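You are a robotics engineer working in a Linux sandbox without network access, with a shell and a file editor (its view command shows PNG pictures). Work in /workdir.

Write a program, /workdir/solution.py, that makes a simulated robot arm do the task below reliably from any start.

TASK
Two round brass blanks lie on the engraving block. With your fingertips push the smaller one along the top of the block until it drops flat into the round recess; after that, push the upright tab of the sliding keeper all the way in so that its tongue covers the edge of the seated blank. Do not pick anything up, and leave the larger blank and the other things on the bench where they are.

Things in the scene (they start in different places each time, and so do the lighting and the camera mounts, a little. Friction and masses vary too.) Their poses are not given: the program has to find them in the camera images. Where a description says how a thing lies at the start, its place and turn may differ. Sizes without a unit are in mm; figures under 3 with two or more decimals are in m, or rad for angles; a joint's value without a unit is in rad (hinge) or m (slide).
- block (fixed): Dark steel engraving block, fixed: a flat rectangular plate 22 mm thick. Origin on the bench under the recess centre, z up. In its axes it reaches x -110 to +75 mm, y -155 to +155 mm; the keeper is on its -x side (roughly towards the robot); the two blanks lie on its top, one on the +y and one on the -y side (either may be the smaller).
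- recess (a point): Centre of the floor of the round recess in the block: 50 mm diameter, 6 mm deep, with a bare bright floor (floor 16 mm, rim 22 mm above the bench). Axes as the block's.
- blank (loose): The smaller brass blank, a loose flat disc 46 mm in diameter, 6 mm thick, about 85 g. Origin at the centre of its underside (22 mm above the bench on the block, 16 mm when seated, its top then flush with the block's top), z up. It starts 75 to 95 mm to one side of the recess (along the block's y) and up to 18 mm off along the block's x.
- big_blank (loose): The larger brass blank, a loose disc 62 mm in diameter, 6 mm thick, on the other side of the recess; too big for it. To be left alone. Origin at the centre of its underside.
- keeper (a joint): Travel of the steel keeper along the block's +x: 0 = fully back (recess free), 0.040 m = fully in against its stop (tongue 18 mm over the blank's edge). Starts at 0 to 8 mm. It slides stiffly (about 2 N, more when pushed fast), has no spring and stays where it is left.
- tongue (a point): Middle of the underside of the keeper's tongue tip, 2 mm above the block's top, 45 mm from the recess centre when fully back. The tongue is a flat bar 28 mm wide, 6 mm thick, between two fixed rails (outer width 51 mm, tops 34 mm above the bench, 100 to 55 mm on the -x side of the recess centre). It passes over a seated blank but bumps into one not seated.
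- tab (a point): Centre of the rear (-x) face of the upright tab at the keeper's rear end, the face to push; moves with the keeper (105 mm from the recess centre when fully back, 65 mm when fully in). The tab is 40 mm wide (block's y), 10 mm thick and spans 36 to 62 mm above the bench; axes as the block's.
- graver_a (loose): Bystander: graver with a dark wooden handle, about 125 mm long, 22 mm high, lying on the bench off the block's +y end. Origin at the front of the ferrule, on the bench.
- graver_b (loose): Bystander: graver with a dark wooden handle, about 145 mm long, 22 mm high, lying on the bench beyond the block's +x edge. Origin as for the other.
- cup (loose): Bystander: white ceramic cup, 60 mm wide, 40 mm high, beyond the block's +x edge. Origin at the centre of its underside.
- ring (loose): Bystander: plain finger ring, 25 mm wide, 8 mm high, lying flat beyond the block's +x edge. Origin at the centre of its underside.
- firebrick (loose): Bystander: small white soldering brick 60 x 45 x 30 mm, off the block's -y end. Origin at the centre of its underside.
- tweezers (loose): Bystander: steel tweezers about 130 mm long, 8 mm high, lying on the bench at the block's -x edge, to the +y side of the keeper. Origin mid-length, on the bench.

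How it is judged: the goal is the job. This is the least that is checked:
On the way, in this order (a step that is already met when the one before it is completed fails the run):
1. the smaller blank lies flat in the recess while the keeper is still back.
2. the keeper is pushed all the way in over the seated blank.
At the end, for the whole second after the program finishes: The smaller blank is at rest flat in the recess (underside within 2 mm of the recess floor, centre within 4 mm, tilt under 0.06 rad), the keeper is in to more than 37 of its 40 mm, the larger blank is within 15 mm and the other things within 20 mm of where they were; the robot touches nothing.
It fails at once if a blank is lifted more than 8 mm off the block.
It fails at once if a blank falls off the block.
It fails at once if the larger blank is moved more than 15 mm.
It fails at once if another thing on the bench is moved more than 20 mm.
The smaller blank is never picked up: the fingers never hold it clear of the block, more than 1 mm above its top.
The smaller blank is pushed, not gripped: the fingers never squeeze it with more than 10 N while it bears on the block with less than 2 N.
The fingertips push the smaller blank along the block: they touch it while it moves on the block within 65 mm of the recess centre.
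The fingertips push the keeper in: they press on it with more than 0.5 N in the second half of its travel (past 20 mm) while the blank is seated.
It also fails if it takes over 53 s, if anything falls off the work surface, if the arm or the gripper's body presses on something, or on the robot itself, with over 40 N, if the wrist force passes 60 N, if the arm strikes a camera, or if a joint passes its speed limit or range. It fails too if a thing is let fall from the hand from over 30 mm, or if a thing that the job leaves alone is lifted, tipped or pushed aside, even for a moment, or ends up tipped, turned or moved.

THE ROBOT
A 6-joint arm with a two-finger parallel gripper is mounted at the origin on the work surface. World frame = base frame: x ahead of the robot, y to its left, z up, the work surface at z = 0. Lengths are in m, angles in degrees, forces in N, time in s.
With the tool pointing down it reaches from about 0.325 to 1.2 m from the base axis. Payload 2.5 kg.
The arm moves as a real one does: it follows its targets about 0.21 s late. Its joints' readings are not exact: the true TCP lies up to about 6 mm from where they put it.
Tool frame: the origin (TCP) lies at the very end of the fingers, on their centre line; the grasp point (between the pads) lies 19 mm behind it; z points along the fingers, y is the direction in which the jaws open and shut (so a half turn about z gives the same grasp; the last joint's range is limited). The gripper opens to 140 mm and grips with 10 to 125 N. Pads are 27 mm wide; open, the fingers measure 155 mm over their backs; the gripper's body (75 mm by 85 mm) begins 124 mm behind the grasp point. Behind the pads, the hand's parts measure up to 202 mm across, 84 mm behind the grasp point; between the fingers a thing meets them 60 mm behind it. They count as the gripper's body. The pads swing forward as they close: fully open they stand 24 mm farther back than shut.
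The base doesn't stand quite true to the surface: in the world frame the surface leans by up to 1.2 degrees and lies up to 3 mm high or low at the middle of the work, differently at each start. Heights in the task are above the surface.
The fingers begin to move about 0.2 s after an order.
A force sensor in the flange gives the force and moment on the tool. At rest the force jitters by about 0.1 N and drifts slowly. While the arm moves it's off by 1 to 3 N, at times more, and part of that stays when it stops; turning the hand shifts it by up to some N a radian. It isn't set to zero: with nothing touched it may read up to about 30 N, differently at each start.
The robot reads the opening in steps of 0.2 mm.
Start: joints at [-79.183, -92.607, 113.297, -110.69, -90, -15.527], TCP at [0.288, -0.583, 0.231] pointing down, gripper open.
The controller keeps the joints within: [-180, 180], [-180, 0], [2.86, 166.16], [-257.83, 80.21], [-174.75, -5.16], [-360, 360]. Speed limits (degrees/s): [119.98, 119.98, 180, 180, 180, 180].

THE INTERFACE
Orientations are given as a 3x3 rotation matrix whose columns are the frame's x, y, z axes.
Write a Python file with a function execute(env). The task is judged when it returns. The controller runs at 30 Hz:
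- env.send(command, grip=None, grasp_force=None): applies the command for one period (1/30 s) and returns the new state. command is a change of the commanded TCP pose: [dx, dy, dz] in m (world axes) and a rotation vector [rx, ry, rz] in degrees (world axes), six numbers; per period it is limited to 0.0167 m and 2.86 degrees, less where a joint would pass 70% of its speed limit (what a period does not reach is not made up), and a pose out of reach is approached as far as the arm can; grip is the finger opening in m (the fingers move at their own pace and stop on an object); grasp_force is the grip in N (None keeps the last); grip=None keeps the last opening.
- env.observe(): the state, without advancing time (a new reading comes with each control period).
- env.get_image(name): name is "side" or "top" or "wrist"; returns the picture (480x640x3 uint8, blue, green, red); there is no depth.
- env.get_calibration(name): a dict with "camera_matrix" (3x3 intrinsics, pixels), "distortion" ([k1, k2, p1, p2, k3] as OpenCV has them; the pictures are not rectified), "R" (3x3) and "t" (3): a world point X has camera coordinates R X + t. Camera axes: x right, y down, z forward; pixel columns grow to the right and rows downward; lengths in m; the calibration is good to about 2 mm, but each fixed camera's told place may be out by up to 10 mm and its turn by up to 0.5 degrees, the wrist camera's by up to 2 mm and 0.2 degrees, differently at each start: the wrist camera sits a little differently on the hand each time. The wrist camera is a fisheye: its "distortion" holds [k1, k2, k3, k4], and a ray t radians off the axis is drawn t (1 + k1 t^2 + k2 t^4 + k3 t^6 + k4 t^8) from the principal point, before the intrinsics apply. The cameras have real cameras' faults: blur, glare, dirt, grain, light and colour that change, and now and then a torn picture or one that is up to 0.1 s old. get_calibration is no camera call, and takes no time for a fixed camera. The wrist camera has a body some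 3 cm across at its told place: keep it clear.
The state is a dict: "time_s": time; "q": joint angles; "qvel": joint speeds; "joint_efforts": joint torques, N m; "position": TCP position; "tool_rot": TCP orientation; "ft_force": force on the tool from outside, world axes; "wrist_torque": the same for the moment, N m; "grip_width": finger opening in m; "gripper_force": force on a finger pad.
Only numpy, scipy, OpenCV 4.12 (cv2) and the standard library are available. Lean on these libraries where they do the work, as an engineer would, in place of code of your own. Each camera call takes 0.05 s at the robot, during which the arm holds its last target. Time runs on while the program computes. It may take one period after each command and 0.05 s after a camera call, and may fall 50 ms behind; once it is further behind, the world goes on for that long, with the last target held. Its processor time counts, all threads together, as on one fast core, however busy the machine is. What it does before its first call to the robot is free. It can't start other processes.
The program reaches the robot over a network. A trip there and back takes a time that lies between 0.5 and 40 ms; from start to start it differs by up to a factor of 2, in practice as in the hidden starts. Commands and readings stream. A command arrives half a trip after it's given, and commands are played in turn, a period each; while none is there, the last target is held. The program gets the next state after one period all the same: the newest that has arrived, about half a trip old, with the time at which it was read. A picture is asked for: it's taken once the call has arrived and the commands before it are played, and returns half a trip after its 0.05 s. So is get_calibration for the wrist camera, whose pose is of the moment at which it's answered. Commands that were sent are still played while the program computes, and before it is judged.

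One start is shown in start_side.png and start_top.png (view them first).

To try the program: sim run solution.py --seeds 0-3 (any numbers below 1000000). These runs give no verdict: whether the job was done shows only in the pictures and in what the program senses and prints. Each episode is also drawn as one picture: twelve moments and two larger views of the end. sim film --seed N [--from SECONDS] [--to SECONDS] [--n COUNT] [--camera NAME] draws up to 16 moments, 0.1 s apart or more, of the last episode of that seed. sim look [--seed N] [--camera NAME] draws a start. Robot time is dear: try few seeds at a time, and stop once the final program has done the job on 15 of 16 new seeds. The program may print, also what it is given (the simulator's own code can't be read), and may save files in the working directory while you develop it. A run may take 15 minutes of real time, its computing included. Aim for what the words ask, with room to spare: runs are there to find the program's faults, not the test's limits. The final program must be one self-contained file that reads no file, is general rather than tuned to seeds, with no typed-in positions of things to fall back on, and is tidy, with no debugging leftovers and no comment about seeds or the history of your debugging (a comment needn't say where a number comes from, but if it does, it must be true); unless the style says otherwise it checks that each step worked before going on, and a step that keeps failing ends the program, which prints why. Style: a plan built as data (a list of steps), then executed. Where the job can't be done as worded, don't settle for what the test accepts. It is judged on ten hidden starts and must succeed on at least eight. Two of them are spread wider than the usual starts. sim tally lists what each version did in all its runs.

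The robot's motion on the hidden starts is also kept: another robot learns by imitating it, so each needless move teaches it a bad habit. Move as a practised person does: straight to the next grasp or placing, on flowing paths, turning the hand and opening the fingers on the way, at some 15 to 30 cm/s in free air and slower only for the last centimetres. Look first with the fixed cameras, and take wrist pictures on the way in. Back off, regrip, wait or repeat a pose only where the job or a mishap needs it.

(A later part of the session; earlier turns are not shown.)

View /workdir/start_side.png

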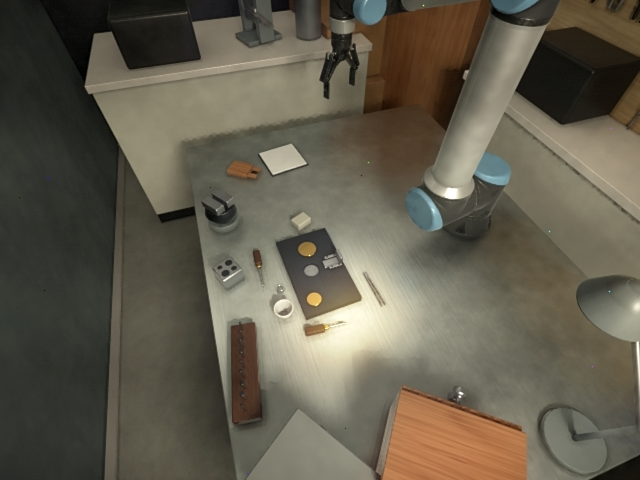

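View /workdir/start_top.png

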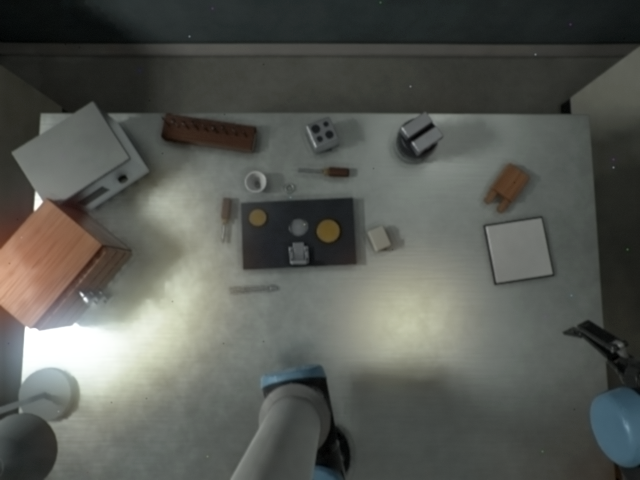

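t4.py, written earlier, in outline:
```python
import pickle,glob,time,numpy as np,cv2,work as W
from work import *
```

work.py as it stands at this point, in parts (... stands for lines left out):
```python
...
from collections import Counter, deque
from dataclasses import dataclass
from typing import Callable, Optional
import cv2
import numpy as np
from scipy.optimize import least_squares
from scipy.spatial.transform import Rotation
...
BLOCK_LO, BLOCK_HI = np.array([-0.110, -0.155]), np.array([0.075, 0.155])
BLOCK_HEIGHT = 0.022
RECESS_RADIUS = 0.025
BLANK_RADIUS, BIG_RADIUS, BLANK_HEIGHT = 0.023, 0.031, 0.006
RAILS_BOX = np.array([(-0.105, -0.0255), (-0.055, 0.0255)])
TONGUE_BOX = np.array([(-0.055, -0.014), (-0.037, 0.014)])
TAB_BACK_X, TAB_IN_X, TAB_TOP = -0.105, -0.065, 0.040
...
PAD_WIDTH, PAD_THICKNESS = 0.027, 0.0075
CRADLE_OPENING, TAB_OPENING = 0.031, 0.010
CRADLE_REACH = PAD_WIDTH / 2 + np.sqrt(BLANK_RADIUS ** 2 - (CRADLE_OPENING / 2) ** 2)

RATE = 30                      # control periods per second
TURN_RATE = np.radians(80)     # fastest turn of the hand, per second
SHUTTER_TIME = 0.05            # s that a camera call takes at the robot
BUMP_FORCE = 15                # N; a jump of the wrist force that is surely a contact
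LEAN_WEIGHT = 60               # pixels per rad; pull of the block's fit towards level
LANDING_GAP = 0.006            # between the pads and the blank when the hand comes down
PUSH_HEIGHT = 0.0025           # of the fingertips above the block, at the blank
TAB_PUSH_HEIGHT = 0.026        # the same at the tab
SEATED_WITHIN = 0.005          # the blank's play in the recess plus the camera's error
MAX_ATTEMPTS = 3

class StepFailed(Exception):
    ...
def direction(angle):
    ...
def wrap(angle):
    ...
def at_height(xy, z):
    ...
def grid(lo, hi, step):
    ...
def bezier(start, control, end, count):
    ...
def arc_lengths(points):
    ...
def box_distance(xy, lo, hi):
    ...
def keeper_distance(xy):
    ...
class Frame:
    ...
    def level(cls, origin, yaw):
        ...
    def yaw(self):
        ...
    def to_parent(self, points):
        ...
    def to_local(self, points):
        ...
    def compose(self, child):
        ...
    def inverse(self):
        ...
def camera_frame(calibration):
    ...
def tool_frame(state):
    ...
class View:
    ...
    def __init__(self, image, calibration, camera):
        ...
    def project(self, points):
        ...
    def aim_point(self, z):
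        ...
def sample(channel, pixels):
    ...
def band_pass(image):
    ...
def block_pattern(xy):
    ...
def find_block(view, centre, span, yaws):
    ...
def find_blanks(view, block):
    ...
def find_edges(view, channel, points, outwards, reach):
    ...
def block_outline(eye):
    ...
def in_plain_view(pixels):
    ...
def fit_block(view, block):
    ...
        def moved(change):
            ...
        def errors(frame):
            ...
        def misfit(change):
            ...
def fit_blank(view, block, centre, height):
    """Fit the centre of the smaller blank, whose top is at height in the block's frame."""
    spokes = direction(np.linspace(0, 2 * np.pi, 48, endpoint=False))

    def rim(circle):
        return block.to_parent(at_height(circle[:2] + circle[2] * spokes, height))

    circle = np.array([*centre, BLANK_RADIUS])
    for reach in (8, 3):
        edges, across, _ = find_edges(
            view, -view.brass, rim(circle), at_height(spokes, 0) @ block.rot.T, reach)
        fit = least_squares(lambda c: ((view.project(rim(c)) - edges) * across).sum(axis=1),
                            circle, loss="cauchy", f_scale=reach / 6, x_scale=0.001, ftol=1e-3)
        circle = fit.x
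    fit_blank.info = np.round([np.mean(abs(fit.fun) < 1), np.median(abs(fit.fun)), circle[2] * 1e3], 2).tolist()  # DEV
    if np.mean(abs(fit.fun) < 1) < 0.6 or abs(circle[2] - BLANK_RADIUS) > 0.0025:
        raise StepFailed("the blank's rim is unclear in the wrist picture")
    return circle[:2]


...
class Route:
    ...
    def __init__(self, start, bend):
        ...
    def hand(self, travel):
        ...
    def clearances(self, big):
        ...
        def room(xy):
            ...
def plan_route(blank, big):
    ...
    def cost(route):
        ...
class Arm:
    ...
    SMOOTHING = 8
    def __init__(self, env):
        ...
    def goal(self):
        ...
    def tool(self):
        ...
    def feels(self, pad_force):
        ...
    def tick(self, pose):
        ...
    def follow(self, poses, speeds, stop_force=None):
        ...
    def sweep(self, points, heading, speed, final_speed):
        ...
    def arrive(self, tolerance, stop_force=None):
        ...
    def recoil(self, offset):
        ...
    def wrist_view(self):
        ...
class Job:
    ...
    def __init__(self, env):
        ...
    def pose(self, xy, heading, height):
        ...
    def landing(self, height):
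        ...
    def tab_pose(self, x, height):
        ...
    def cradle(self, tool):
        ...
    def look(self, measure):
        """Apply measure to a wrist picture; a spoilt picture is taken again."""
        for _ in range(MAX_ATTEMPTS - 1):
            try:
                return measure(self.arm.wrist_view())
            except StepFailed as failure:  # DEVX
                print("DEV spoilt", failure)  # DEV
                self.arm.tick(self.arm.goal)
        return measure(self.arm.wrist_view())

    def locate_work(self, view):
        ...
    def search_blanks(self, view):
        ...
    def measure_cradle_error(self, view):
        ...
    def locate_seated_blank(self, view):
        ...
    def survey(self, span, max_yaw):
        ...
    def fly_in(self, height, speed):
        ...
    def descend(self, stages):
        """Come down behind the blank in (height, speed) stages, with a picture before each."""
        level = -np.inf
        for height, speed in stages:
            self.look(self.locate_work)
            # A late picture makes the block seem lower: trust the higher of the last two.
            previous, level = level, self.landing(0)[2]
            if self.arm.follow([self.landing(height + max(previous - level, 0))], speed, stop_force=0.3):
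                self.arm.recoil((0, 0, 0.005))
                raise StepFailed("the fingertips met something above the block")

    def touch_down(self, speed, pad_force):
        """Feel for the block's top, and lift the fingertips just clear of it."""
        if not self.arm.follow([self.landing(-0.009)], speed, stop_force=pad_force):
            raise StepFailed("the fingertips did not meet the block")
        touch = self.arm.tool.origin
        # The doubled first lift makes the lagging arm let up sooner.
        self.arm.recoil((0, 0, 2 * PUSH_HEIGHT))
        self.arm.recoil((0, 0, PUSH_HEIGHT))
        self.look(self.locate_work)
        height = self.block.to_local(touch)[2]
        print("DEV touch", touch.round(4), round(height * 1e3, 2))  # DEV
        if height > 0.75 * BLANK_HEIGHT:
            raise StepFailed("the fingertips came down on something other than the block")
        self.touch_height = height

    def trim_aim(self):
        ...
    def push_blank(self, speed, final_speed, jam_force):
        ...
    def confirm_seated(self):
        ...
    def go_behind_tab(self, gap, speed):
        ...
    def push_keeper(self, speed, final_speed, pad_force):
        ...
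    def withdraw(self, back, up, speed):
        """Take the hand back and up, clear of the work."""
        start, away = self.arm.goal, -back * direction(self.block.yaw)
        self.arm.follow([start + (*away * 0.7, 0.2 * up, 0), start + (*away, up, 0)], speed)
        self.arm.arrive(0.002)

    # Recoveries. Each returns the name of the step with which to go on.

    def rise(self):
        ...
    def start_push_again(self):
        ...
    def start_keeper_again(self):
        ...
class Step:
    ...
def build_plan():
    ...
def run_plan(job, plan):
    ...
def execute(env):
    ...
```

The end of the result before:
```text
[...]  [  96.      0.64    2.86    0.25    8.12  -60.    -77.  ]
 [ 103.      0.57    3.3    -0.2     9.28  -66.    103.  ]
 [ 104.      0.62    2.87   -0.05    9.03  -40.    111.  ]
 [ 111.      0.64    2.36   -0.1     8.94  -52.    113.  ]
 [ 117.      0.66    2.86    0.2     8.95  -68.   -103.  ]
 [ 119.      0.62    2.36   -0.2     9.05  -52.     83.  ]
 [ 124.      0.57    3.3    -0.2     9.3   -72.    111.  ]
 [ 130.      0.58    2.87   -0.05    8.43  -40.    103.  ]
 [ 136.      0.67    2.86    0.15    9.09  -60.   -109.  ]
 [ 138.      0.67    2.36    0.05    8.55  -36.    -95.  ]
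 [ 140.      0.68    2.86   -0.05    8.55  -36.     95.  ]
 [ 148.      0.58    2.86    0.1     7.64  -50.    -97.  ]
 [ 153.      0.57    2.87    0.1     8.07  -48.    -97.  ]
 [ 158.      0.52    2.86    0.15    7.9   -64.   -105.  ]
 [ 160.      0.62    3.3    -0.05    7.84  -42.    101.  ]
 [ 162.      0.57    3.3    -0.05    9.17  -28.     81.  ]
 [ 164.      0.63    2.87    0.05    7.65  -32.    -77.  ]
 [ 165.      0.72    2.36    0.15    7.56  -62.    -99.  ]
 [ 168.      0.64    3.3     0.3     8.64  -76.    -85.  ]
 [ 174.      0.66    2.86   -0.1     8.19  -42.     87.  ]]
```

```bash
cd /workdir; sed -i 's/^LEAN_WEIGHT = 60 /LEAN_WEIGHT = 75 /' work.py; (cat work.py devwrap.py; echo "TOUCHES=False") > dev.py; sim run dev.py --seeds 57,79,168,134,11,92 | tee run.log
```

```text
seed 57: ran (12.7 s, 0.13 s of it while the program computed)
  peaks (forces smoothed over 0.04 s; joint_speed as a share of its limit): {'wrist_N': 23.62, 'joint_speed': 0.49}
  printed:
    DEV survey [ 0.578 -0.086  0.022] -6 [ 0.034 -0.003] [-0.01  -0.089] 0.0
    DEV 2.86 [577.9, -79.3, 11.7] [-7.1, -0.26, -0.35] [34. -1.] 0.41 (119, 130, 0.24) [0.98, 0.2, 23.74]
    DEV 3.40 [570.2, -89.6, 19.7] [-6.47, -0.72, -0.66] [35.  -0.4] 0.44 (136, 137, 0.31) [0.88, 0.26, 23.58]
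    DEV 3.77 [570.2, -89.8, 19.8] [-6.45, -0.57, -0.73] [35.  -0.4] 0.52 (133, 135, 0.22) [0.9, 0.33, 23.6]
    DEV 5.69 [570.2, -89.8, 20.4] [-6.45, -0.57, -0.77] [34.3  0.2] 0.51 (133, 133, 0.29) [0.94, 0.36, 23.19]
    DEV touch [ 0.6412 -0.0985  0.0196] -1.34
    DEV trim [ 0.25 -0.63  0.01] [0.9, 0.36, 23.47]
    DEV seated 7.11 along/across [ 0.47 -1.11] (109, 112, 0.19) [0.94, 0.24, 23.55]
    DEV keeper 10.47 True -0.89
    Done: the blank is seated and the keeper is in against its stop.
    T_END 11.31
    data/r_224856_89172.pkl
seed 79: ran (12.86 s, 0.12 s of it while the program computed)
  peaks (forces smoothed over 0.04 s; joint_speed as a share of its limit): {'wrist_N': 20.77, 'joint_speed': 0.37}
  printed:
    DEV survey [ 0.521 -0.069  0.022] 21 [-0.024 -0.117] [-0.014  0.083] 0.0
    DEV 2.75 [523.3, -72.5, 16.1] [19.65, -0.12, 0.42] [ -21.  -116.9] 0.47 (128, 136, 0.14) [1.0, 0.26, 24.17]
    DEV 3.23 [523.8, -76.9, 17.7] [19.77, -0.29, -0.28] [ -20.9 -113.5] 0.53 (127, 135, 0.12) [1.0, 0.25, 24.25]
    DEV 3.65 [523.7, -76.2, 17.9] [19.77, -0.18, -0.2] [ -21.2 -114.3] 0.5 (111, 122, 0.13) [1.0, 0.25, 24.25]
    DEV 4.93 [523.3, -74.2, 18.6] [19.69, 0.1, -0.01] [ -21.3 -116.3] 0.49 (111, 118, 0.11) [1.0, 0.26, 24.22]
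    DEV touch [ 0.5483 -0.227   0.0203] 1.78
    DEV trim [-2.52 -1.06 -0.  ] [0.94, 0.34, 23.99]
    DEV seated 7.57 along/across [ 1.45 -0.51] (90, 90, 0.08) [1.0, 0.22, 23.92]
    DEV keeper 10.63 True 0.55
    Done: the blank is seated and the keeper is in against its stop.
    T_END 11.47
    data/r_224855_71544.pkl
seed 168: ran (12.88 s, 0.14 s of it while the program computed)
  peaks (forces smoothed over 0.04 s; joint_speed as a share of its limit): {'wrist_N': 19.04, 'joint_speed': 0.37}
  printed:
    DEV survey [ 0.536 -0.131  0.022] 12 [-0.072 -0.087] [0.002 0.083] 0.25
    DEV 2.07 [537.3, -122.7, 21.0] [12.21, 0.02, -0.96] [-72.7 -89.7] 0.56 (152, 164, 0.12) [1.0, 0.23, 22.88]
    DEV 2.51 [537.1, -122.5, 20.6] [12.08, -0.14, -1.02] [-72.  -89.4] 0.53 (123, 145, 0.14) [1.0, 0.27, 22.53]
    DEV 2.92 [537.0, -122.3, 18.0] [12.24, -0.02, -1.11] [-72.4 -89.5] 0.52 (134, 139, 0.12) [1.0, 0.25, 22.89]
    DEV 4.86 [536.6, -122.7, 21.4] [12.14, 0.05, -1.02] [-72.  -89.6] 0.47 (125, 132, 0.15) [1.0, 0.23, 22.75]
    DEV touch [ 0.456  -0.2469  0.0173] -1.92
    DEV trim [-0.41  0.45  0.01] [0.98, 0.25, 22.9]
    DEV seated 7.53 along/across [0.5 0.9] (72, 92, 0.39) [0.96, 0.2, 22.72]
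    DEV keeper 10.66 True 0.11
    Done: the blank is seated and the keeper is in against its stop.
    T_END 11.49
    data/r_224855_122168.pkl
seed 134: ran (14.37 s, 0.11 s of it while the program computed)
  peaks (forces smoothed over 0.04 s; joint_speed as a share of its limit): {'wrist_N': 19.59, 'joint_speed': 0.51}
  printed:
    DEV survey [ 0.531 -0.061  0.022] 12 [0.046 0.119] [-0.008 -0.087] 0.0
    DEV 3.29 [535.0, -48.9, 15.0] [11.37, 0.2, -0.76] [ 41.2 118.9] 0.55 (124, 135, 0.22) [0.9, 0.21, 24.03]
    DEV 3.80 [535.4, -50.2, 14.9] [11.2, 0.89, -0.89] [ 40.7 120.2] 0.61 (134, 148, 0.21) [0.98, 0.19, 24.0]
    DEV 4.18 [535.5, -50.3, 14.5] [11.19, 1.07, -0.97] [ 40.5 120.5] 0.59 (142, 149, 0.21) [0.9, 0.31, 24.01]
    DEV 5.70 [535.4, -50.4, 15.0] [11.15, 1.25, -0.94] [ 40.4 120.6] 0.57 (146, 147, 0.23) [0.98, 0.27, 24.21]
    DEV touch [0.5568 0.1118 0.0186] 1.49
    DEV trim [ 0.14 -1.86  0.05] [0.96, 0.28, 23.82]
    DEV seated 8.45 along/across [1.72 0.69] (93, 97, 0.14) [0.81, 0.42, 23.81]
    DEV keeper 12.15 True -1.69
    Done: the blank is seated and the keeper is in against its stop.
    T_END 12.98
    data/r_224857_50022.pkl
seed 11: ran (13.77 s, 0.12 s of it while the program computed)
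  peaks (forces smoothed over 0.04 s; joint_speed as a share of its limit): {'wrist_N': 20.05, 'joint_speed': 0.43}
  printed:
    DEV survey [0.568 0.096 0.022] -18 [0.02  0.057] [ 0.014 -0.085] 0.0
    DEV 3.66 [575.4, 100.6, 14.4] [-19.0, 0.15, -0.19] [21.5 57.7] 0.44 (103, 110, 0.17) [0.94, 0.25, 24.15]
    DEV 4.22 [575.6, 100.8, 14.5] [-18.95, 0.26, 0.03] [22.1 56.3] 0.5 (111, 119, 0.14) [0.92, 0.21, 23.37]
    DEV 4.65 [575.5, 100.3, 14.3] [-19.02, 0.37, 0.37] [22.1 56.7] 0.5 (114, 121, 0.14) [0.96, 0.34, 23.31]
    DEV 6.08 [575.2, 100.1, 15.3] [-18.83, 0.36, 0.27] [22.3 56.8] 0.48 (115, 122, 0.21) [0.94, 0.26, 23.49]
    DEV touch [0.6384 0.1745 0.0163] 1.81
    DEV trim [-2.57  0.07  0.02] [0.88, 0.23, 23.44]
    DEV seated 7.92 along/across [ 1.43 -0.64] (90, 98, 0.16) [0.98, 0.35, 23.27]
    DEV keeper 11.53 True -0.24
    Done: the blank is seated and the keeper is in against its stop.
    T_END 12.36
    data/r_224867_98120.pkl
seed 92: ran (12.51 s, 0.11 s of it while the program computed)
  peaks (forces smoothed over 0.04 s; joint_speed as a share of its limit): {'wrist_N': 23.8, 'joint_speed': 0.41}
  printed:
    DEV survey [ 0.544 -0.131  0.022] -6 [ 0.01  -0.039] [-0.018  0.091] 0.0
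    DEV 2.73 [550.0, -133.7, 16.8] [-5.96, -0.7, -0.03] [ 13.  -37.6] 0.45 (106, 117, 0.22) [0.94, 0.22, 23.61]
    DEV 3.25 [548.9, -137.0, 20.8] [-6.36, -0.99, 0.19] [ 12.8 -38.2] 0.43 (104, 112, 0.27) [0.96, 0.42, 23.37]
    DEV 3.57 [549.4, -137.1, 19.9] [-6.36, -0.34, -0.42] [ 12.1 -38.5] 0.43 (91, 99, 0.21) [0.96, 0.33, 23.51]
    DEV 5.32 [549.2, -136.0, 21.6] [-6.56, -0.24, -0.04] [ 12.1 -39.3] 0.41 (92, 97, 0.18) [0.92, 0.22, 23.6]
    DEV touch [ 0.5641 -0.2125  0.0214] -0.2
    DEV trim [ 0.06 -0.32  0.  ] [0.9, 0.32, 23.73]
    DEV seated 6.85 along/across [0.67 1.02] (97, 100, 0.17) [0.94, 0.22, 23.76]
    DEV keeper 10.28 True 0.36
    Done: the blank is seated and the keeper is in against its stop.
    T_END 11.12
    data/r_224867_136033.pkl
seed 11 drawn, picture: /workdir/pics/film_13_11.png
seed 57 drawn, picture: /workdir/pics/film_13_57.png
seed 79 drawn, picture: /workdir/pics/film_13_79.png
seed 92 drawn, picture: /workdir/pics/film_13_92.png
seed 134 drawn, picture: /workdir/pics/film_13_134.png
seed 168 drawn, picture: /workdir/pics/film_13_168.png
6 run
```

```bash
cd /workdir; cat > audit.py <<'E'
import pickle,sys,re,cv2,numpy as np
from t4 import *
txt=open('run.log').read(); seeds=re.findall(r'seed (\d+): ',txt); files=re.findall(r'data/r_\S+',txt)
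g=grid((-0.16,-0.28),(0.18,0.28),0.0012)[::-1,::-1]; tiles=[]
for sd,f in zip(seeds,files):
    D=pickle.load(open(f,'rb')); V=views(D); P=[p for p in D['pics'] if p[0]=='wrist']; b=Frame(*D['block']); L=D['log'][:D['n']]
    t=np.array([s['time_s'] for c,s in L]); gf=np.array([s['gripper_force'] for c,s in L]); pos=b.to_local(np.array([s['position'] for c,s in L]))*1e3
    on=np.flatnonzero(np.diff(np.r_[0,gf>0.005,0].astype(int))).reshape(-1,2)
    print(sd,[('%.1f-%.1f'%(t[i],t[j-1]),round(float(gf[i:j].max()),2)) for i,j in on],'release d',[round(float(np.hypot(*pos[j-1,:2])-30.5),1) for i,j in on if gf[i:j].max()<1.5][-1:])
    r=[]
    for k in (3,-2,-1):
        r.append(sample((255*(P[k][1]/255.)**0.7).astype(np.uint8),V[k].project(b.to_parent(at_height(g,0)))))
    tiles.append(cv2.putText(np.hstack(r),sd,(5,25),0,0.8,(0,0,255),2))
cv2.imwrite('m.png',np.vstack(tiles))
E
python audit.py
```

View /workdir/m.png

```text
57 [('5.5-5.6', 9.92), ('6.1-6.7', 0.2), ('9.4-10.6', 9.12)] release d [7.7]
79 [('4.8-4.8', 11.72), ('5.4-5.4', 0.24), ('5.4-7.2', 0.14), ('9.6-10.8', 8.38)] release d [7.0]
168 [('4.7-4.8', 8.69), ('5.3-7.1', 0.26), ('9.6-10.8', 7.95)] release d [7.5]
134 [('5.5-5.6', 9.92), ('6.1-8.0', 0.26), ('10.9-12.3', 8.13)] release d [9.9]
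11 [('5.9-6.0', 9.54), ('6.5-7.5', 0.21), ('10.4-11.7', 8.0)] release d [8.0]
92 [('5.2-5.2', 7.42), ('5.7-6.4', 0.25), ('9.2-10.4', 9.62)] release d [8.8]
```

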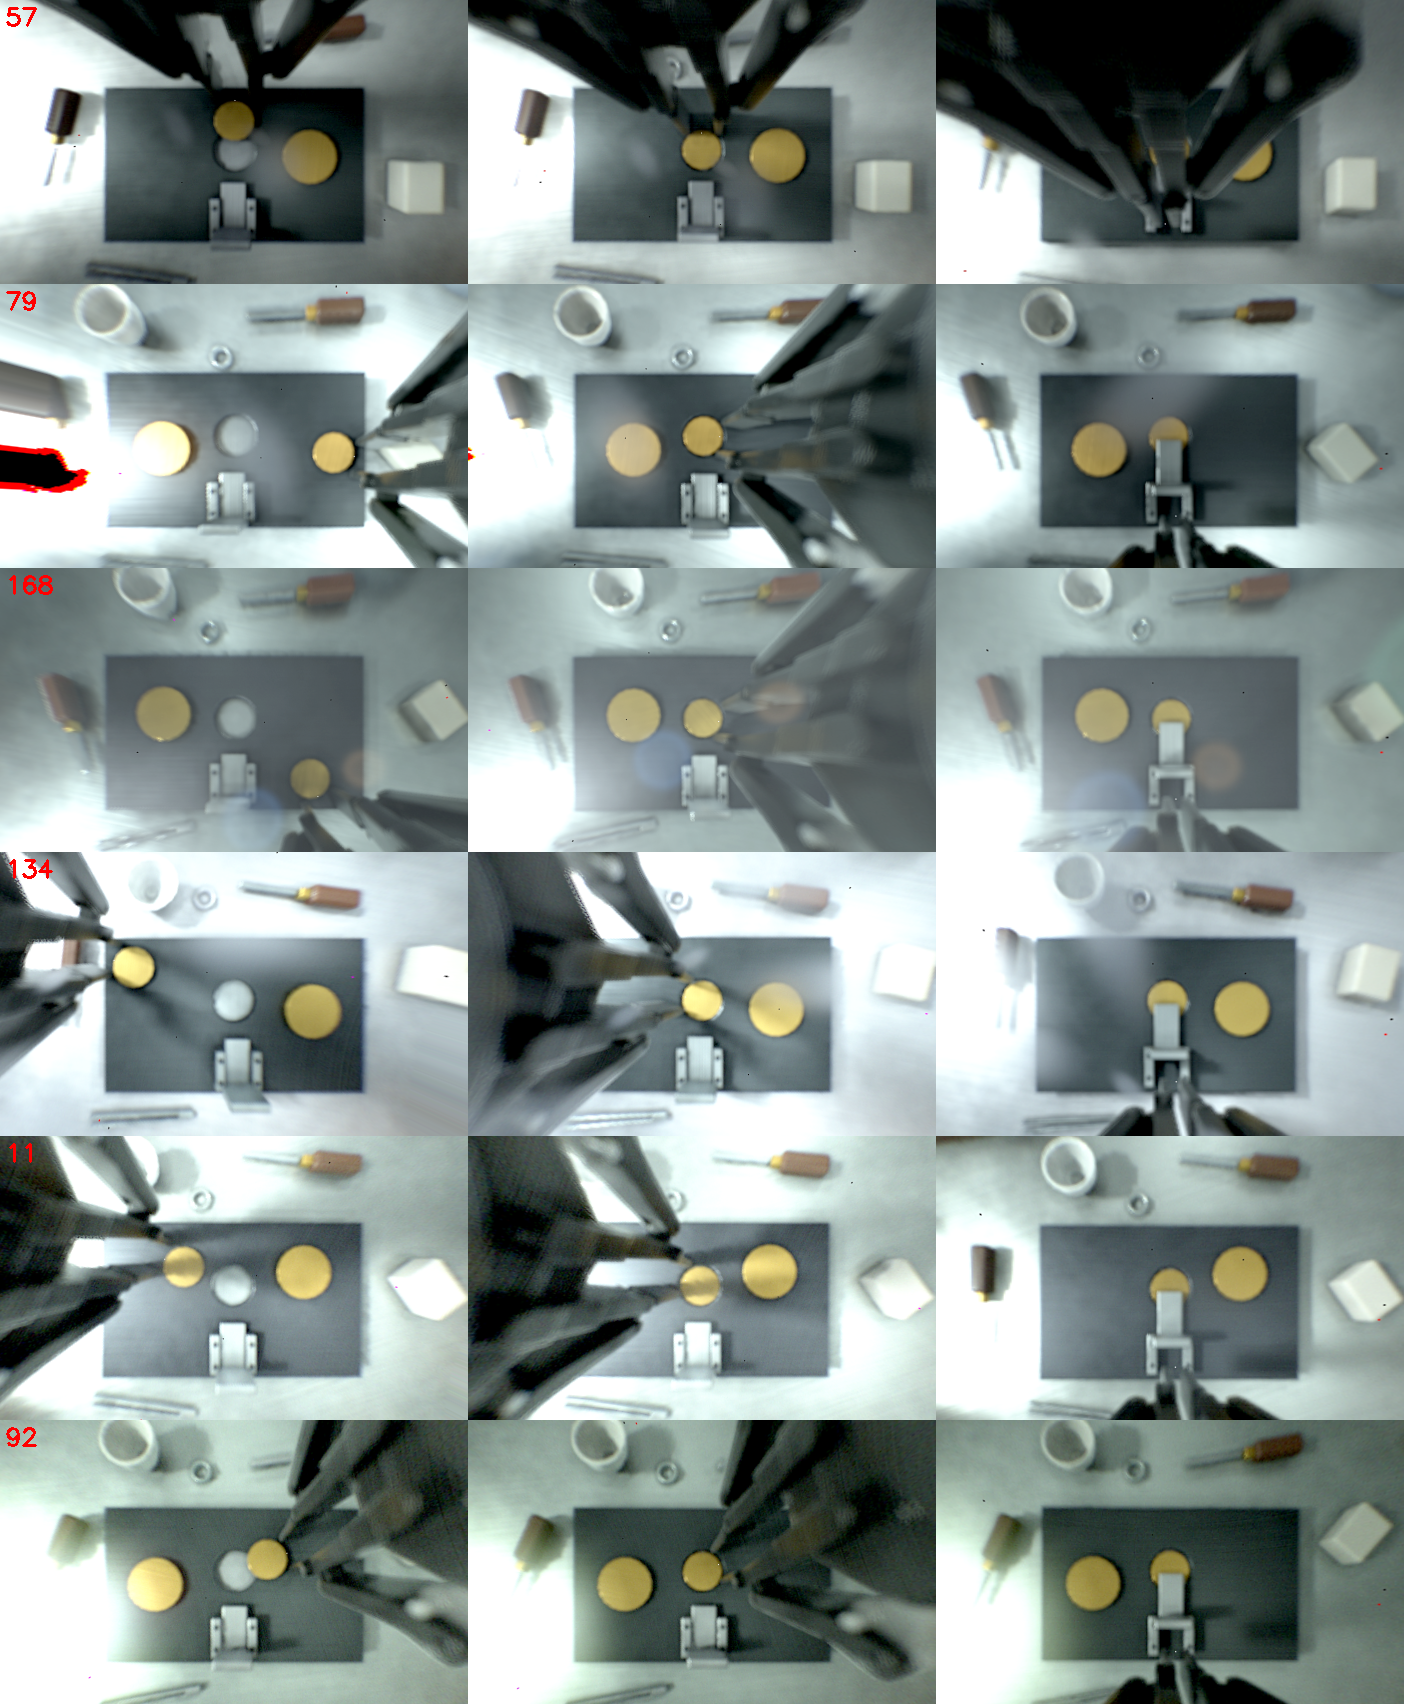

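```bash
cd /workdir; cat > t5.py <<'E'
import re
from t4 import *
txt=open('run.log').read(); files=re.findall(r'data/r_\S+',txt)
for f in files:
    D=pickle.load(open(f,'rb')); L=D['log'][:D['n']]
    t=np.array([s['time_s'] for c,s in L]); gf=np.array([s['gripper_force'] for c,s in L]); p=np.array([s['position'] for c,s in L])*1e3
    i=np.argmax(gf>0.01); v=np.linalg.norm(np.gradient(p,t,axis=0),axis=1); h=p[:i,2]-p[i,2]
    print(np.interp([2,4,5,6,7,8,9,10,12,16,24,40],h[::-1],v[:i][::-1]).round())
print(v[::3].round())
for x in range(50,-86,-8):
    row=''
    for y in range(0,132,6):
        s=np.array([x,y])/1e3
        if keeper_distance(s)<0.025 or np.hypot(x,y)<12: row+='   .';continue
        try: row+='%4d'%(plan_route(s,np.array([0,-0.07])).clearances(np.array([0,-0.07])).min()*1e3)
        except StepFailed: row+='   X'
    print('%4d'%x,row)
E
python t5.py
sed -i 's/if height > 0.75 \* BLANK_HEIGHT:/if height > BLANK_HEIGHT:/' work.py
cat > fault.py <<'E'

_pb, _pk2 = Job.push_blank, Job.push_keeper
def _short(self, **k):
    if not hasattr(self,'f1'):
        self.f1=1; self.route.length-=0.022
    _pb(self, **k)
def _early(self, **k):
    if not hasattr(self,'f2'):
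        self.f2=1; k=dict(k,pad_force=0.5)
    _pk2(self, **k)
Job.push_blank, Job.push_keeper = _short, _early
E
(cat work.py fault.py devwrap.py; echo "TOUCHES=False") > dev.py; sim run dev.py --seeds 5 | tee run.log; python audit.py
```

```text
[ 6.  6.  6.  8. 10. 14. 17. 19. 21. 23. 43. 70.]
[ 7. 14. 17. 20. 22. 24. 25. 26. 27. 27. 46. 62.]
[ 6.  6.  6.  8. 10. 15. 18. 21. 24. 27. 39. 54.]
[ 6.  9. 13. 17. 20. 23. 25. 26. 29. 26. 45. 62.]
[ 7. 11. 16. 19. 22. 24. 25. 26. 27. 23. 44. 60.]
[ 6.  6.  8. 11. 14. 18. 21. 23. 26. 26. 42. 66.]
[  0.   8.  51. 117. 174. 204. 216. 220. 222. 222. 223. 223. 222. 223. 223. 223. 223. 223. 223. 223. 222. 222. 216. 198. 167.  83.  72.  70.  67.  48.  42.  36.  25.  27.  27.  23.  18.  13.   9.
   7.   6.   6.   6.   6.   6.   6.   6.   4.  10.   7.  23.  44.  58.  61.  36.  36.  36.  33.  30.  25.  19.  11.   3.  13.  41.  76. 102. 114. 119. 122. 125. 127. 128. 129. 129. 129. 128. 126.
 118. 104.  78.  49.  41.  50.  56.  57.  59.  60.  59.  52.  38.  23.  14.  10.   9.   5.   1.  15.  40.  74. 104.  97.  64.  29.]
  50   13  13  13  13  13  13  13  13  13  13  13  13  13  13  13  13  13  13  13  13  13  13
  42   13  13  13  13  13  13  13  13  13  13  13  13  13  13  13  13  13  13  13  13  13  13
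  34   13  13  13  13  13  13  13  13  13  13  13  13  13  13  13  13  13  13  13  13  13  13
  26   13  13  13  13  13  13  13  13  13  13  13  13  13  13  13  13  13  13  13  13  13  13
  18   13  13  13  13  13  13  13  13  13  13  13  13  13  13  13  13  13  13  13  13  13  13
  10    .   .  13  13  13  13  13  13  13  13  13  13  13  13  13  13  13  13  13  13  13  13
   2    .   .  13  13  13  13  13  13  13  13  13  13  13  13  13  13  13  13  13  13  13  13
  -6    .   .   2   7   9  10  11  11  11  12  12  12  12  12  12  12  13  13  13  13  13  13
 -14    .   .   .   .   2   5   7   8   8   9   9  10  10  10  11  11  11  11  11  12  12  12
 -22    .   .   .   .   .   .   3   8   8   8   8   7   8   8   9   9   9  10  10  10  10  11
 -30    .   .   .   .   .   .   .   2   7   8   8   8   7   8   8   7   8   8   8   9   9   9
 -38    .   .   .   .   .   .   .   .   5   9   7   9   8   7   8   7   8   8   9   7   8   8
 -46    .   .   .   .   .   .   .   .   .   6   8   8   8   7   8   7   8   9   7   8   8   9
 -54    .   .   .   .   .   .   .   .   .   5   8   8   8   7   8   7   8   7   8   8   9   7
 -62    .   .   .   .   .   .   .   .   .   5   8   8   8   7   9   8   9   7   8   9   7   8
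 -70    .   .   .   .   .   .   .   .   .   1   9   9   8   8   7   8   7   8   9   8   8   9
 -78    .   .   .   .   .   .   .   .   .   0   8   7   7   8   8   9   8   9   8   8   7   7
seed 5: ran (22.32 s, 0.12 s of it while the program computed)
  peaks (forces smoothed over 0.04 s; joint_speed as a share of its limit): {'wrist_N': 22.85, 'joint_speed': 0.44}
  printed:
    DEV survey [0.606 0.137 0.022] -9 [0.032 0.119] [-0.016 -0.073] 0.0
    DEV spoilt the blank's rim is unclear in the wrist picture
    DEV 4.15 [602.2, 139.7, 19.2] [-8.5, 0.01, -0.85] [ 31.7 116.9] 0.55 (129, 141, 0.2) [0.88, 0.34, 24.66]
    DEV 4.56 [602.0, 138.1, 17.5] [-8.59, 0.74, -0.91] [ 31.1 118.3] 0.57 (145, 149, 0.22) [0.92, 0.22, 23.99]
    DEV 4.97 [602.3, 138.2, 18.4] [-8.54, 0.61, -0.96] [ 31.4 118. ] 0.54 (140, 144, 0.17) [0.88, 0.27, 24.16]
    DEV 6.15 [602.3, 138.1, 19.1] [-8.6, 0.68, -0.93] [ 31. 118.] 0.54 (135, 143, 0.15) [0.94, 0.27, 24.03]
    DEV touch [0.6654 0.2837 0.0238] 3.11
    DEV trim [0.59 0.34 0.  ] [0.94, 0.26, 23.81]
    DEV spoilt the blank's rim is unclear in the wrist picture
    DEV spoilt the blank's rim is unclear in the wrist picture
    Step 'confirm it is seated' failed: the blank's rim is unclear in the wrist picture.
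    DEV 10.92 [600.4, 133.9, 19.3] [-8.75, -0.37, -0.69] [ 6.  20.2] 0.48 (101, 121, 0.26) [0.98, 0.19, 23.77]
    DEV 11.30 [602.8, 140.5, 19.1] [-8.59, -0.36, -0.45] [ 5.9 18.9] 0.4 (97, 108, 0.21) [0.96, 0.34, 23.86]
    DEV 11.75 [602.8, 140.8, 16.8] [-8.54, 0.1, -0.37] [ 6.4 19.7] 0.39 (100, 107, 0.18) [0.94, 0.23, 23.91]
    DEV 13.59 [602.7, 140.6, 20.0] [-8.5, -0.22, -0.46] [ 5.9 19.2] 0.34 (97, 108, 0.17) [0.96, 0.24, 23.78]
    DEV touch [0.6283 0.192  0.0223] 1.8
    DEV seated 14.73 along/across [-0.29  0.54] (92, 98, 0.23) [0.92, 0.28, 23.71]
    DEV keeper 17.23 True 30.79
    Step 'push the keeper' failed: the keeper stuck 31 mm short of its stop.
    DEV keeper 20.10 True -1.09
    Done: the blank is seated and the keeper is in against its stop.
    T_END 20.93
    data/r_224935_140567.pkl
seed 5 drawn, picture: /workdir/pics/film_14_5.png
1 run
5 [('6.0-6.1', 6.44), ('6.5-9.0', 0.21), ('13.4-13.5', 8.97), ('14.0-14.4', 0.11), ('17.2-17.3', 1.34), ('19.1-20.2', 8.63)] release d [73.5]
```

```bash
cd /workdir; python - <<'E'
s=open('work.py').read()
old=s[s.index("        level = -np.inf\n"):s.index("                self.arm.recoil((0, 0, 0.005))\n                raise StepFailed(\"the fingertips met something above")]
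s=s.replace(old,'''        level = -np.inf
        for height, speed in stages:
            self.look(self.locate_work)
            # A late picture makes the block seem lower, so the highest reading is trusted.
            pose = self.landing(0)
            level = max(level, pose[2])
            pose[2] = level + height
            if self.arm.follow([pose], speed, stop_force=0.3):
''')
s=s.replace("abs(circle[2] - BLANK_RADIUS) > 0.0025","abs(circle[2] - BLANK_RADIUS) > 0.0035")
s=s.replace('''        self.arm.arrive(0.002)

    # Recoveries''','''        self.arm.arrive(0.002)
        if self.arm.feels(0.1):
            raise StepFailed("the fingers still touch something")

    # Recoveries''')
open('work.py','w').write(s)
s=s.replace("except StepFailed as failure:  # DEVX","except StepFailed:")
open('solution.py','w').write(''.join(l for l in s.splitlines(True) if '# DEV' not in l))
E
grep -c DEV solution.py; python -c "import solution"; awk 'length>110' solution.py; sim run solution.py --seeds 1000-1007
```

```text
0
seed 1000: ran (13.27 s, 0.08 s of it while the program computed)
  peaks (forces smoothed over 0.04 s; joint_speed as a share of its limit): {'wrist_N': 23.54, 'joint_speed': 0.46}
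  printed:
    Done: the blank is seated and the keeper is in against its stop.
seed 1001: ran (13.36 s, 0.09 s of it while the program computed)
  peaks (forces smoothed over 0.04 s; joint_speed as a share of its limit): {'wrist_N': 22.34, 'joint_speed': 0.38}
  printed:
    Done: the blank is seated and the keeper is in against its stop.
seed 1002: ran (14.38 s, 0.07 s of it while the program computed)
  peaks (forces smoothed over 0.04 s; joint_speed as a share of its limit): {'wrist_N': 26.91, 'joint_speed': 0.47}
  printed:
    Done: the blank is seated and the keeper is in against its stop.
seed 1003: ran (12.56 s, 0.07 s of it while the program computed)
  peaks (forces smoothed over 0.04 s; joint_speed as a share of its limit): {'wrist_N': 20.39, 'joint_speed': 0.38}
  printed:
    Done: the blank is seated and the keeper is in against its stop.
seed 1004: ran (13.28 s, 0.06 s of it while the program computed)
  peaks (forces smoothed over 0.04 s; joint_speed as a share of its limit): {'wrist_N': 20.71, 'joint_speed': 0.49}
  printed:
    Done: the blank is seated and the keeper is in against its stop.
seed 1005: ran (13.7 s, 0.06 s of it while the program computed)
  peaks (forces smoothed over 0.04 s; joint_speed as a share of its limit): {'wrist_N': 26.13, 'joint_speed': 0.47}
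  printed:
    Done: the blank is seated and the keeper is in against its stop.
seed 1006: ran (13.71 s, 0.07 s of it while the program computed)
  peaks (forces smoothed over 0.04 s; joint_speed as a share of its limit): {'wrist_N': 20.19, 'joint_speed': 0.43}
  printed:
    Done: the blank is seated and the keeper is in against its stop.
seed 1007: ran (13.85 s, 0.09 s of it while the program computed)
  peaks (forces smoothed over 0.04 s; joint_speed as a share of its limit): {'wrist_N': 26.51, 'joint_speed': 0.47}
  printed:
    Done: the blank is seated and the keeper is in against its stop.
seed 1000 drawn, picture: /workdir/pics/film_22_1000.png
seed 1001 drawn, picture: /workdir/pics/film_22_1001.png
seed 1002 drawn, picture: /workdir/pics/film_22_1002.png
seed 1003 drawn, picture: /workdir/pics/film_22_1003.png
seed 1004 drawn, picture: /workdir/pics/film_22_1004.png
seed 1005 drawn, picture: /workdir/pics/film_22_1005.png
seed 1006 drawn, picture: /workdir/pics/film_22_1006.png
seed 1007 drawn, picture: /workdir/pics/film_22_1007.png
8 run
```

```bash
cd /workdir; sim run solution.py --seeds 1008-1015 | grep -v drawn
python - <<'E'
import cv2,glob,subprocess,numpy as np
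for k in range(2):
    T=[]
    for s in range(1000+8*k,1008+8*k):
        f=cv2.imread(glob.glob(f'pics/film_*_{s}.png')[0])
        st=cv2.imread(subprocess.check_output(f'sim look --seed {s} --camera top',shell=True).split()[1].decode())
        st=cv2.resize(st,(600,450))
        w=f[675+80:675+280,190:420]; a=st[110:310,180:410]; b=f[675+110:675+310,780:1010]
        T.append(cv2.putText(cv2.resize(np.hstack([a,b,w]),None,fx=1.4,fy=1.4,interpolation=cv2.INTER_CUBIC),str(s),(5,25),0,0.8,(0,0,255),2))
    cv2.imwrite(f'm{k}.png',np.vstack([np.hstack(T[2*r:2*r+2]) for r in range(4)]))
E
```

View /workdir/m0.png

View /workdir/m1.png

```text
seed 1008: ran (13.47 s, 0.07 s of it while the program computed)
  peaks (forces smoothed over 0.04 s; joint_speed as a share of its limit): {'wrist_N': 20.29, 'joint_speed': 0.51}
  printed:
    Done: the blank is seated and the keeper is in against its stop.
seed 1009: ran (12.52 s, 0.09 s of it while the program computed)
  peaks (forces smoothed over 0.04 s; joint_speed as a share of its limit): {'wrist_N': 24.28, 'joint_speed': 0.47}
  printed:
    Done: the blank is seated and the keeper is in against its stop.
seed 1010: ran (14.12 s, 0.07 s of it while the program computed)
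  peaks (forces smoothed over 0.04 s; joint_speed as a share of its limit): {'wrist_N': 24.9, 'joint_speed': 0.5}
  printed:
    Done: the blank is seated and the keeper is in against its stop.
seed 1011: ran (14.07 s, 0.06 s of it while the program computed)
  peaks (forces smoothed over 0.04 s; joint_speed as a share of its limit): {'wrist_N': 21.12, 'joint_speed': 0.45}
  printed:
    Done: the blank is seated and the keeper is in against its stop.
seed 1012: ran (13.94 s, 0.06 s of it while the program computed)
  peaks (forces smoothed over 0.04 s; joint_speed as a share of its limit): {'wrist_N': 25.17, 'joint_speed': 0.51}
  printed:
    Done: the blank is seated and the keeper is in against its stop.
seed 1013: ran (13.12 s, 0.07 s of it while the program computed)
  peaks (forces smoothed over 0.04 s; joint_speed as a share of its limit): {'wrist_N': 19.19, 'joint_speed': 0.42}
  printed:
    Done: the blank is seated and the keeper is in against its stop.
seed 1014: ran (14.42 s, 0.07 s of it while the program computed)
  peaks (forces smoothed over 0.04 s; joint_speed as a share of its limit): {'wrist_N': 24.01, 'joint_speed': 0.5}
  printed:
    Done: the blank is seated and the keeper is in against its stop.
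seed 1015: ran (12.75 s, 0.07 s of it while the program computed)
  peaks (forces smoothed over 0.04 s; joint_speed as a share of its limit): {'wrist_N': 30.44, 'joint_speed': 0.47}
  printed:
    Done: the blank is seated and the keeper is in against its stop.
8 run
```

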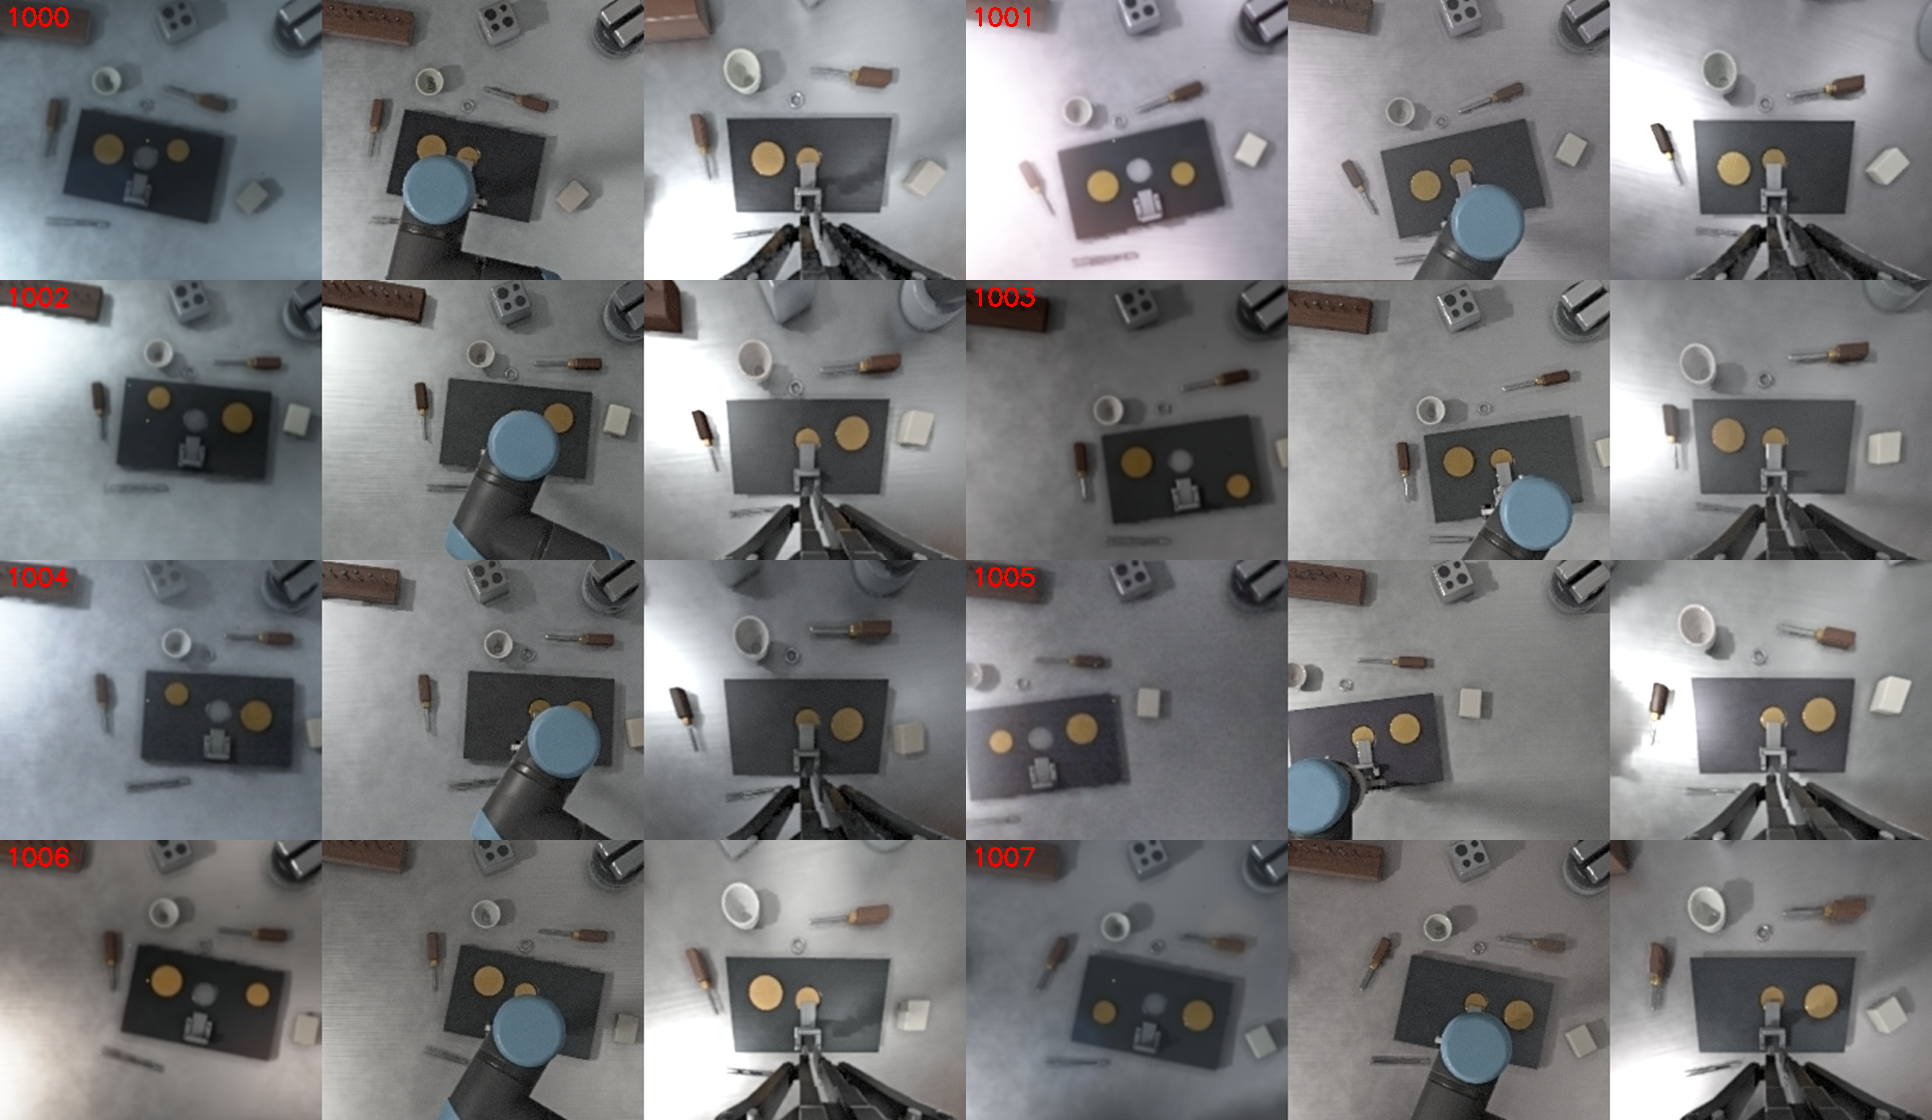

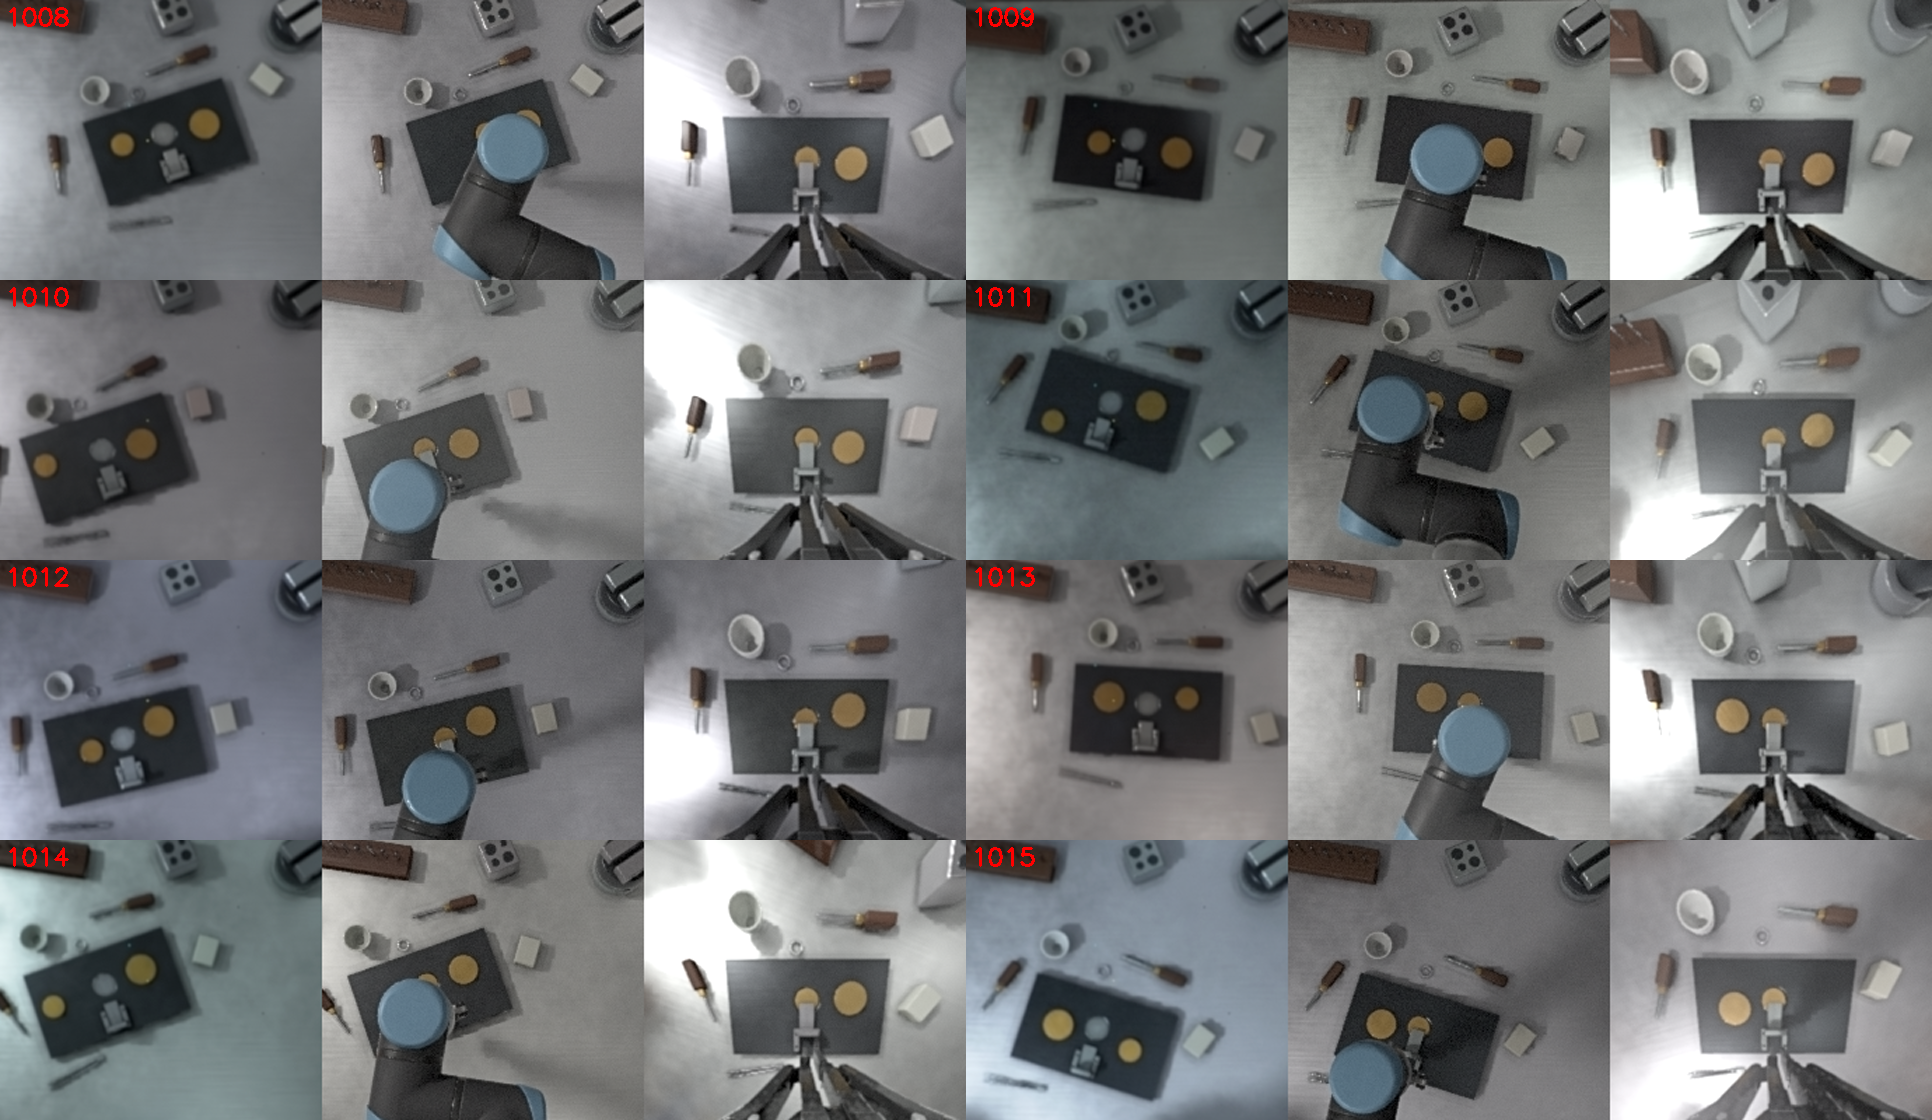

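```bash
cd /workdir; sim tally; grep -nE "open\(|pickle|seed|DEV|imread" solution.py; wc -l solution.py
```

```text
version 1, probe.py: 1 runs, on seeds 0; peak wrist force 0 N, highest fall 0 mm, largest shift of a thing to be left alone 0 mm
version 2, probe.py: 2 runs, on seeds 3,5; peak wrist force 36 N, highest fall 0 mm, largest shift of a thing to be left alone 0 mm
version 3, dev.py: 4 runs, on seeds 0-3; peak wrist force 35 N, highest fall 1 mm, largest shift of a thing to be left alone 0 mm
version 4, dev.py: 6 runs, on seeds 11,57,79,92,134,168; peak wrist force 24 N, highest fall 0 mm, largest shift of a thing to be left alone 0 mm
version 5, dev.py: 1 runs, on seeds 5; peak wrist force 23 N, highest fall 0 mm, largest shift of a thing to be left alone 0 mm
version 6, solution.py as it stands: 16 runs, on seeds 1000-1015; peak wrist force 30 N, highest fall 1 mm, largest shift of a thing to be left alone 0 mm
666 solution.py
```

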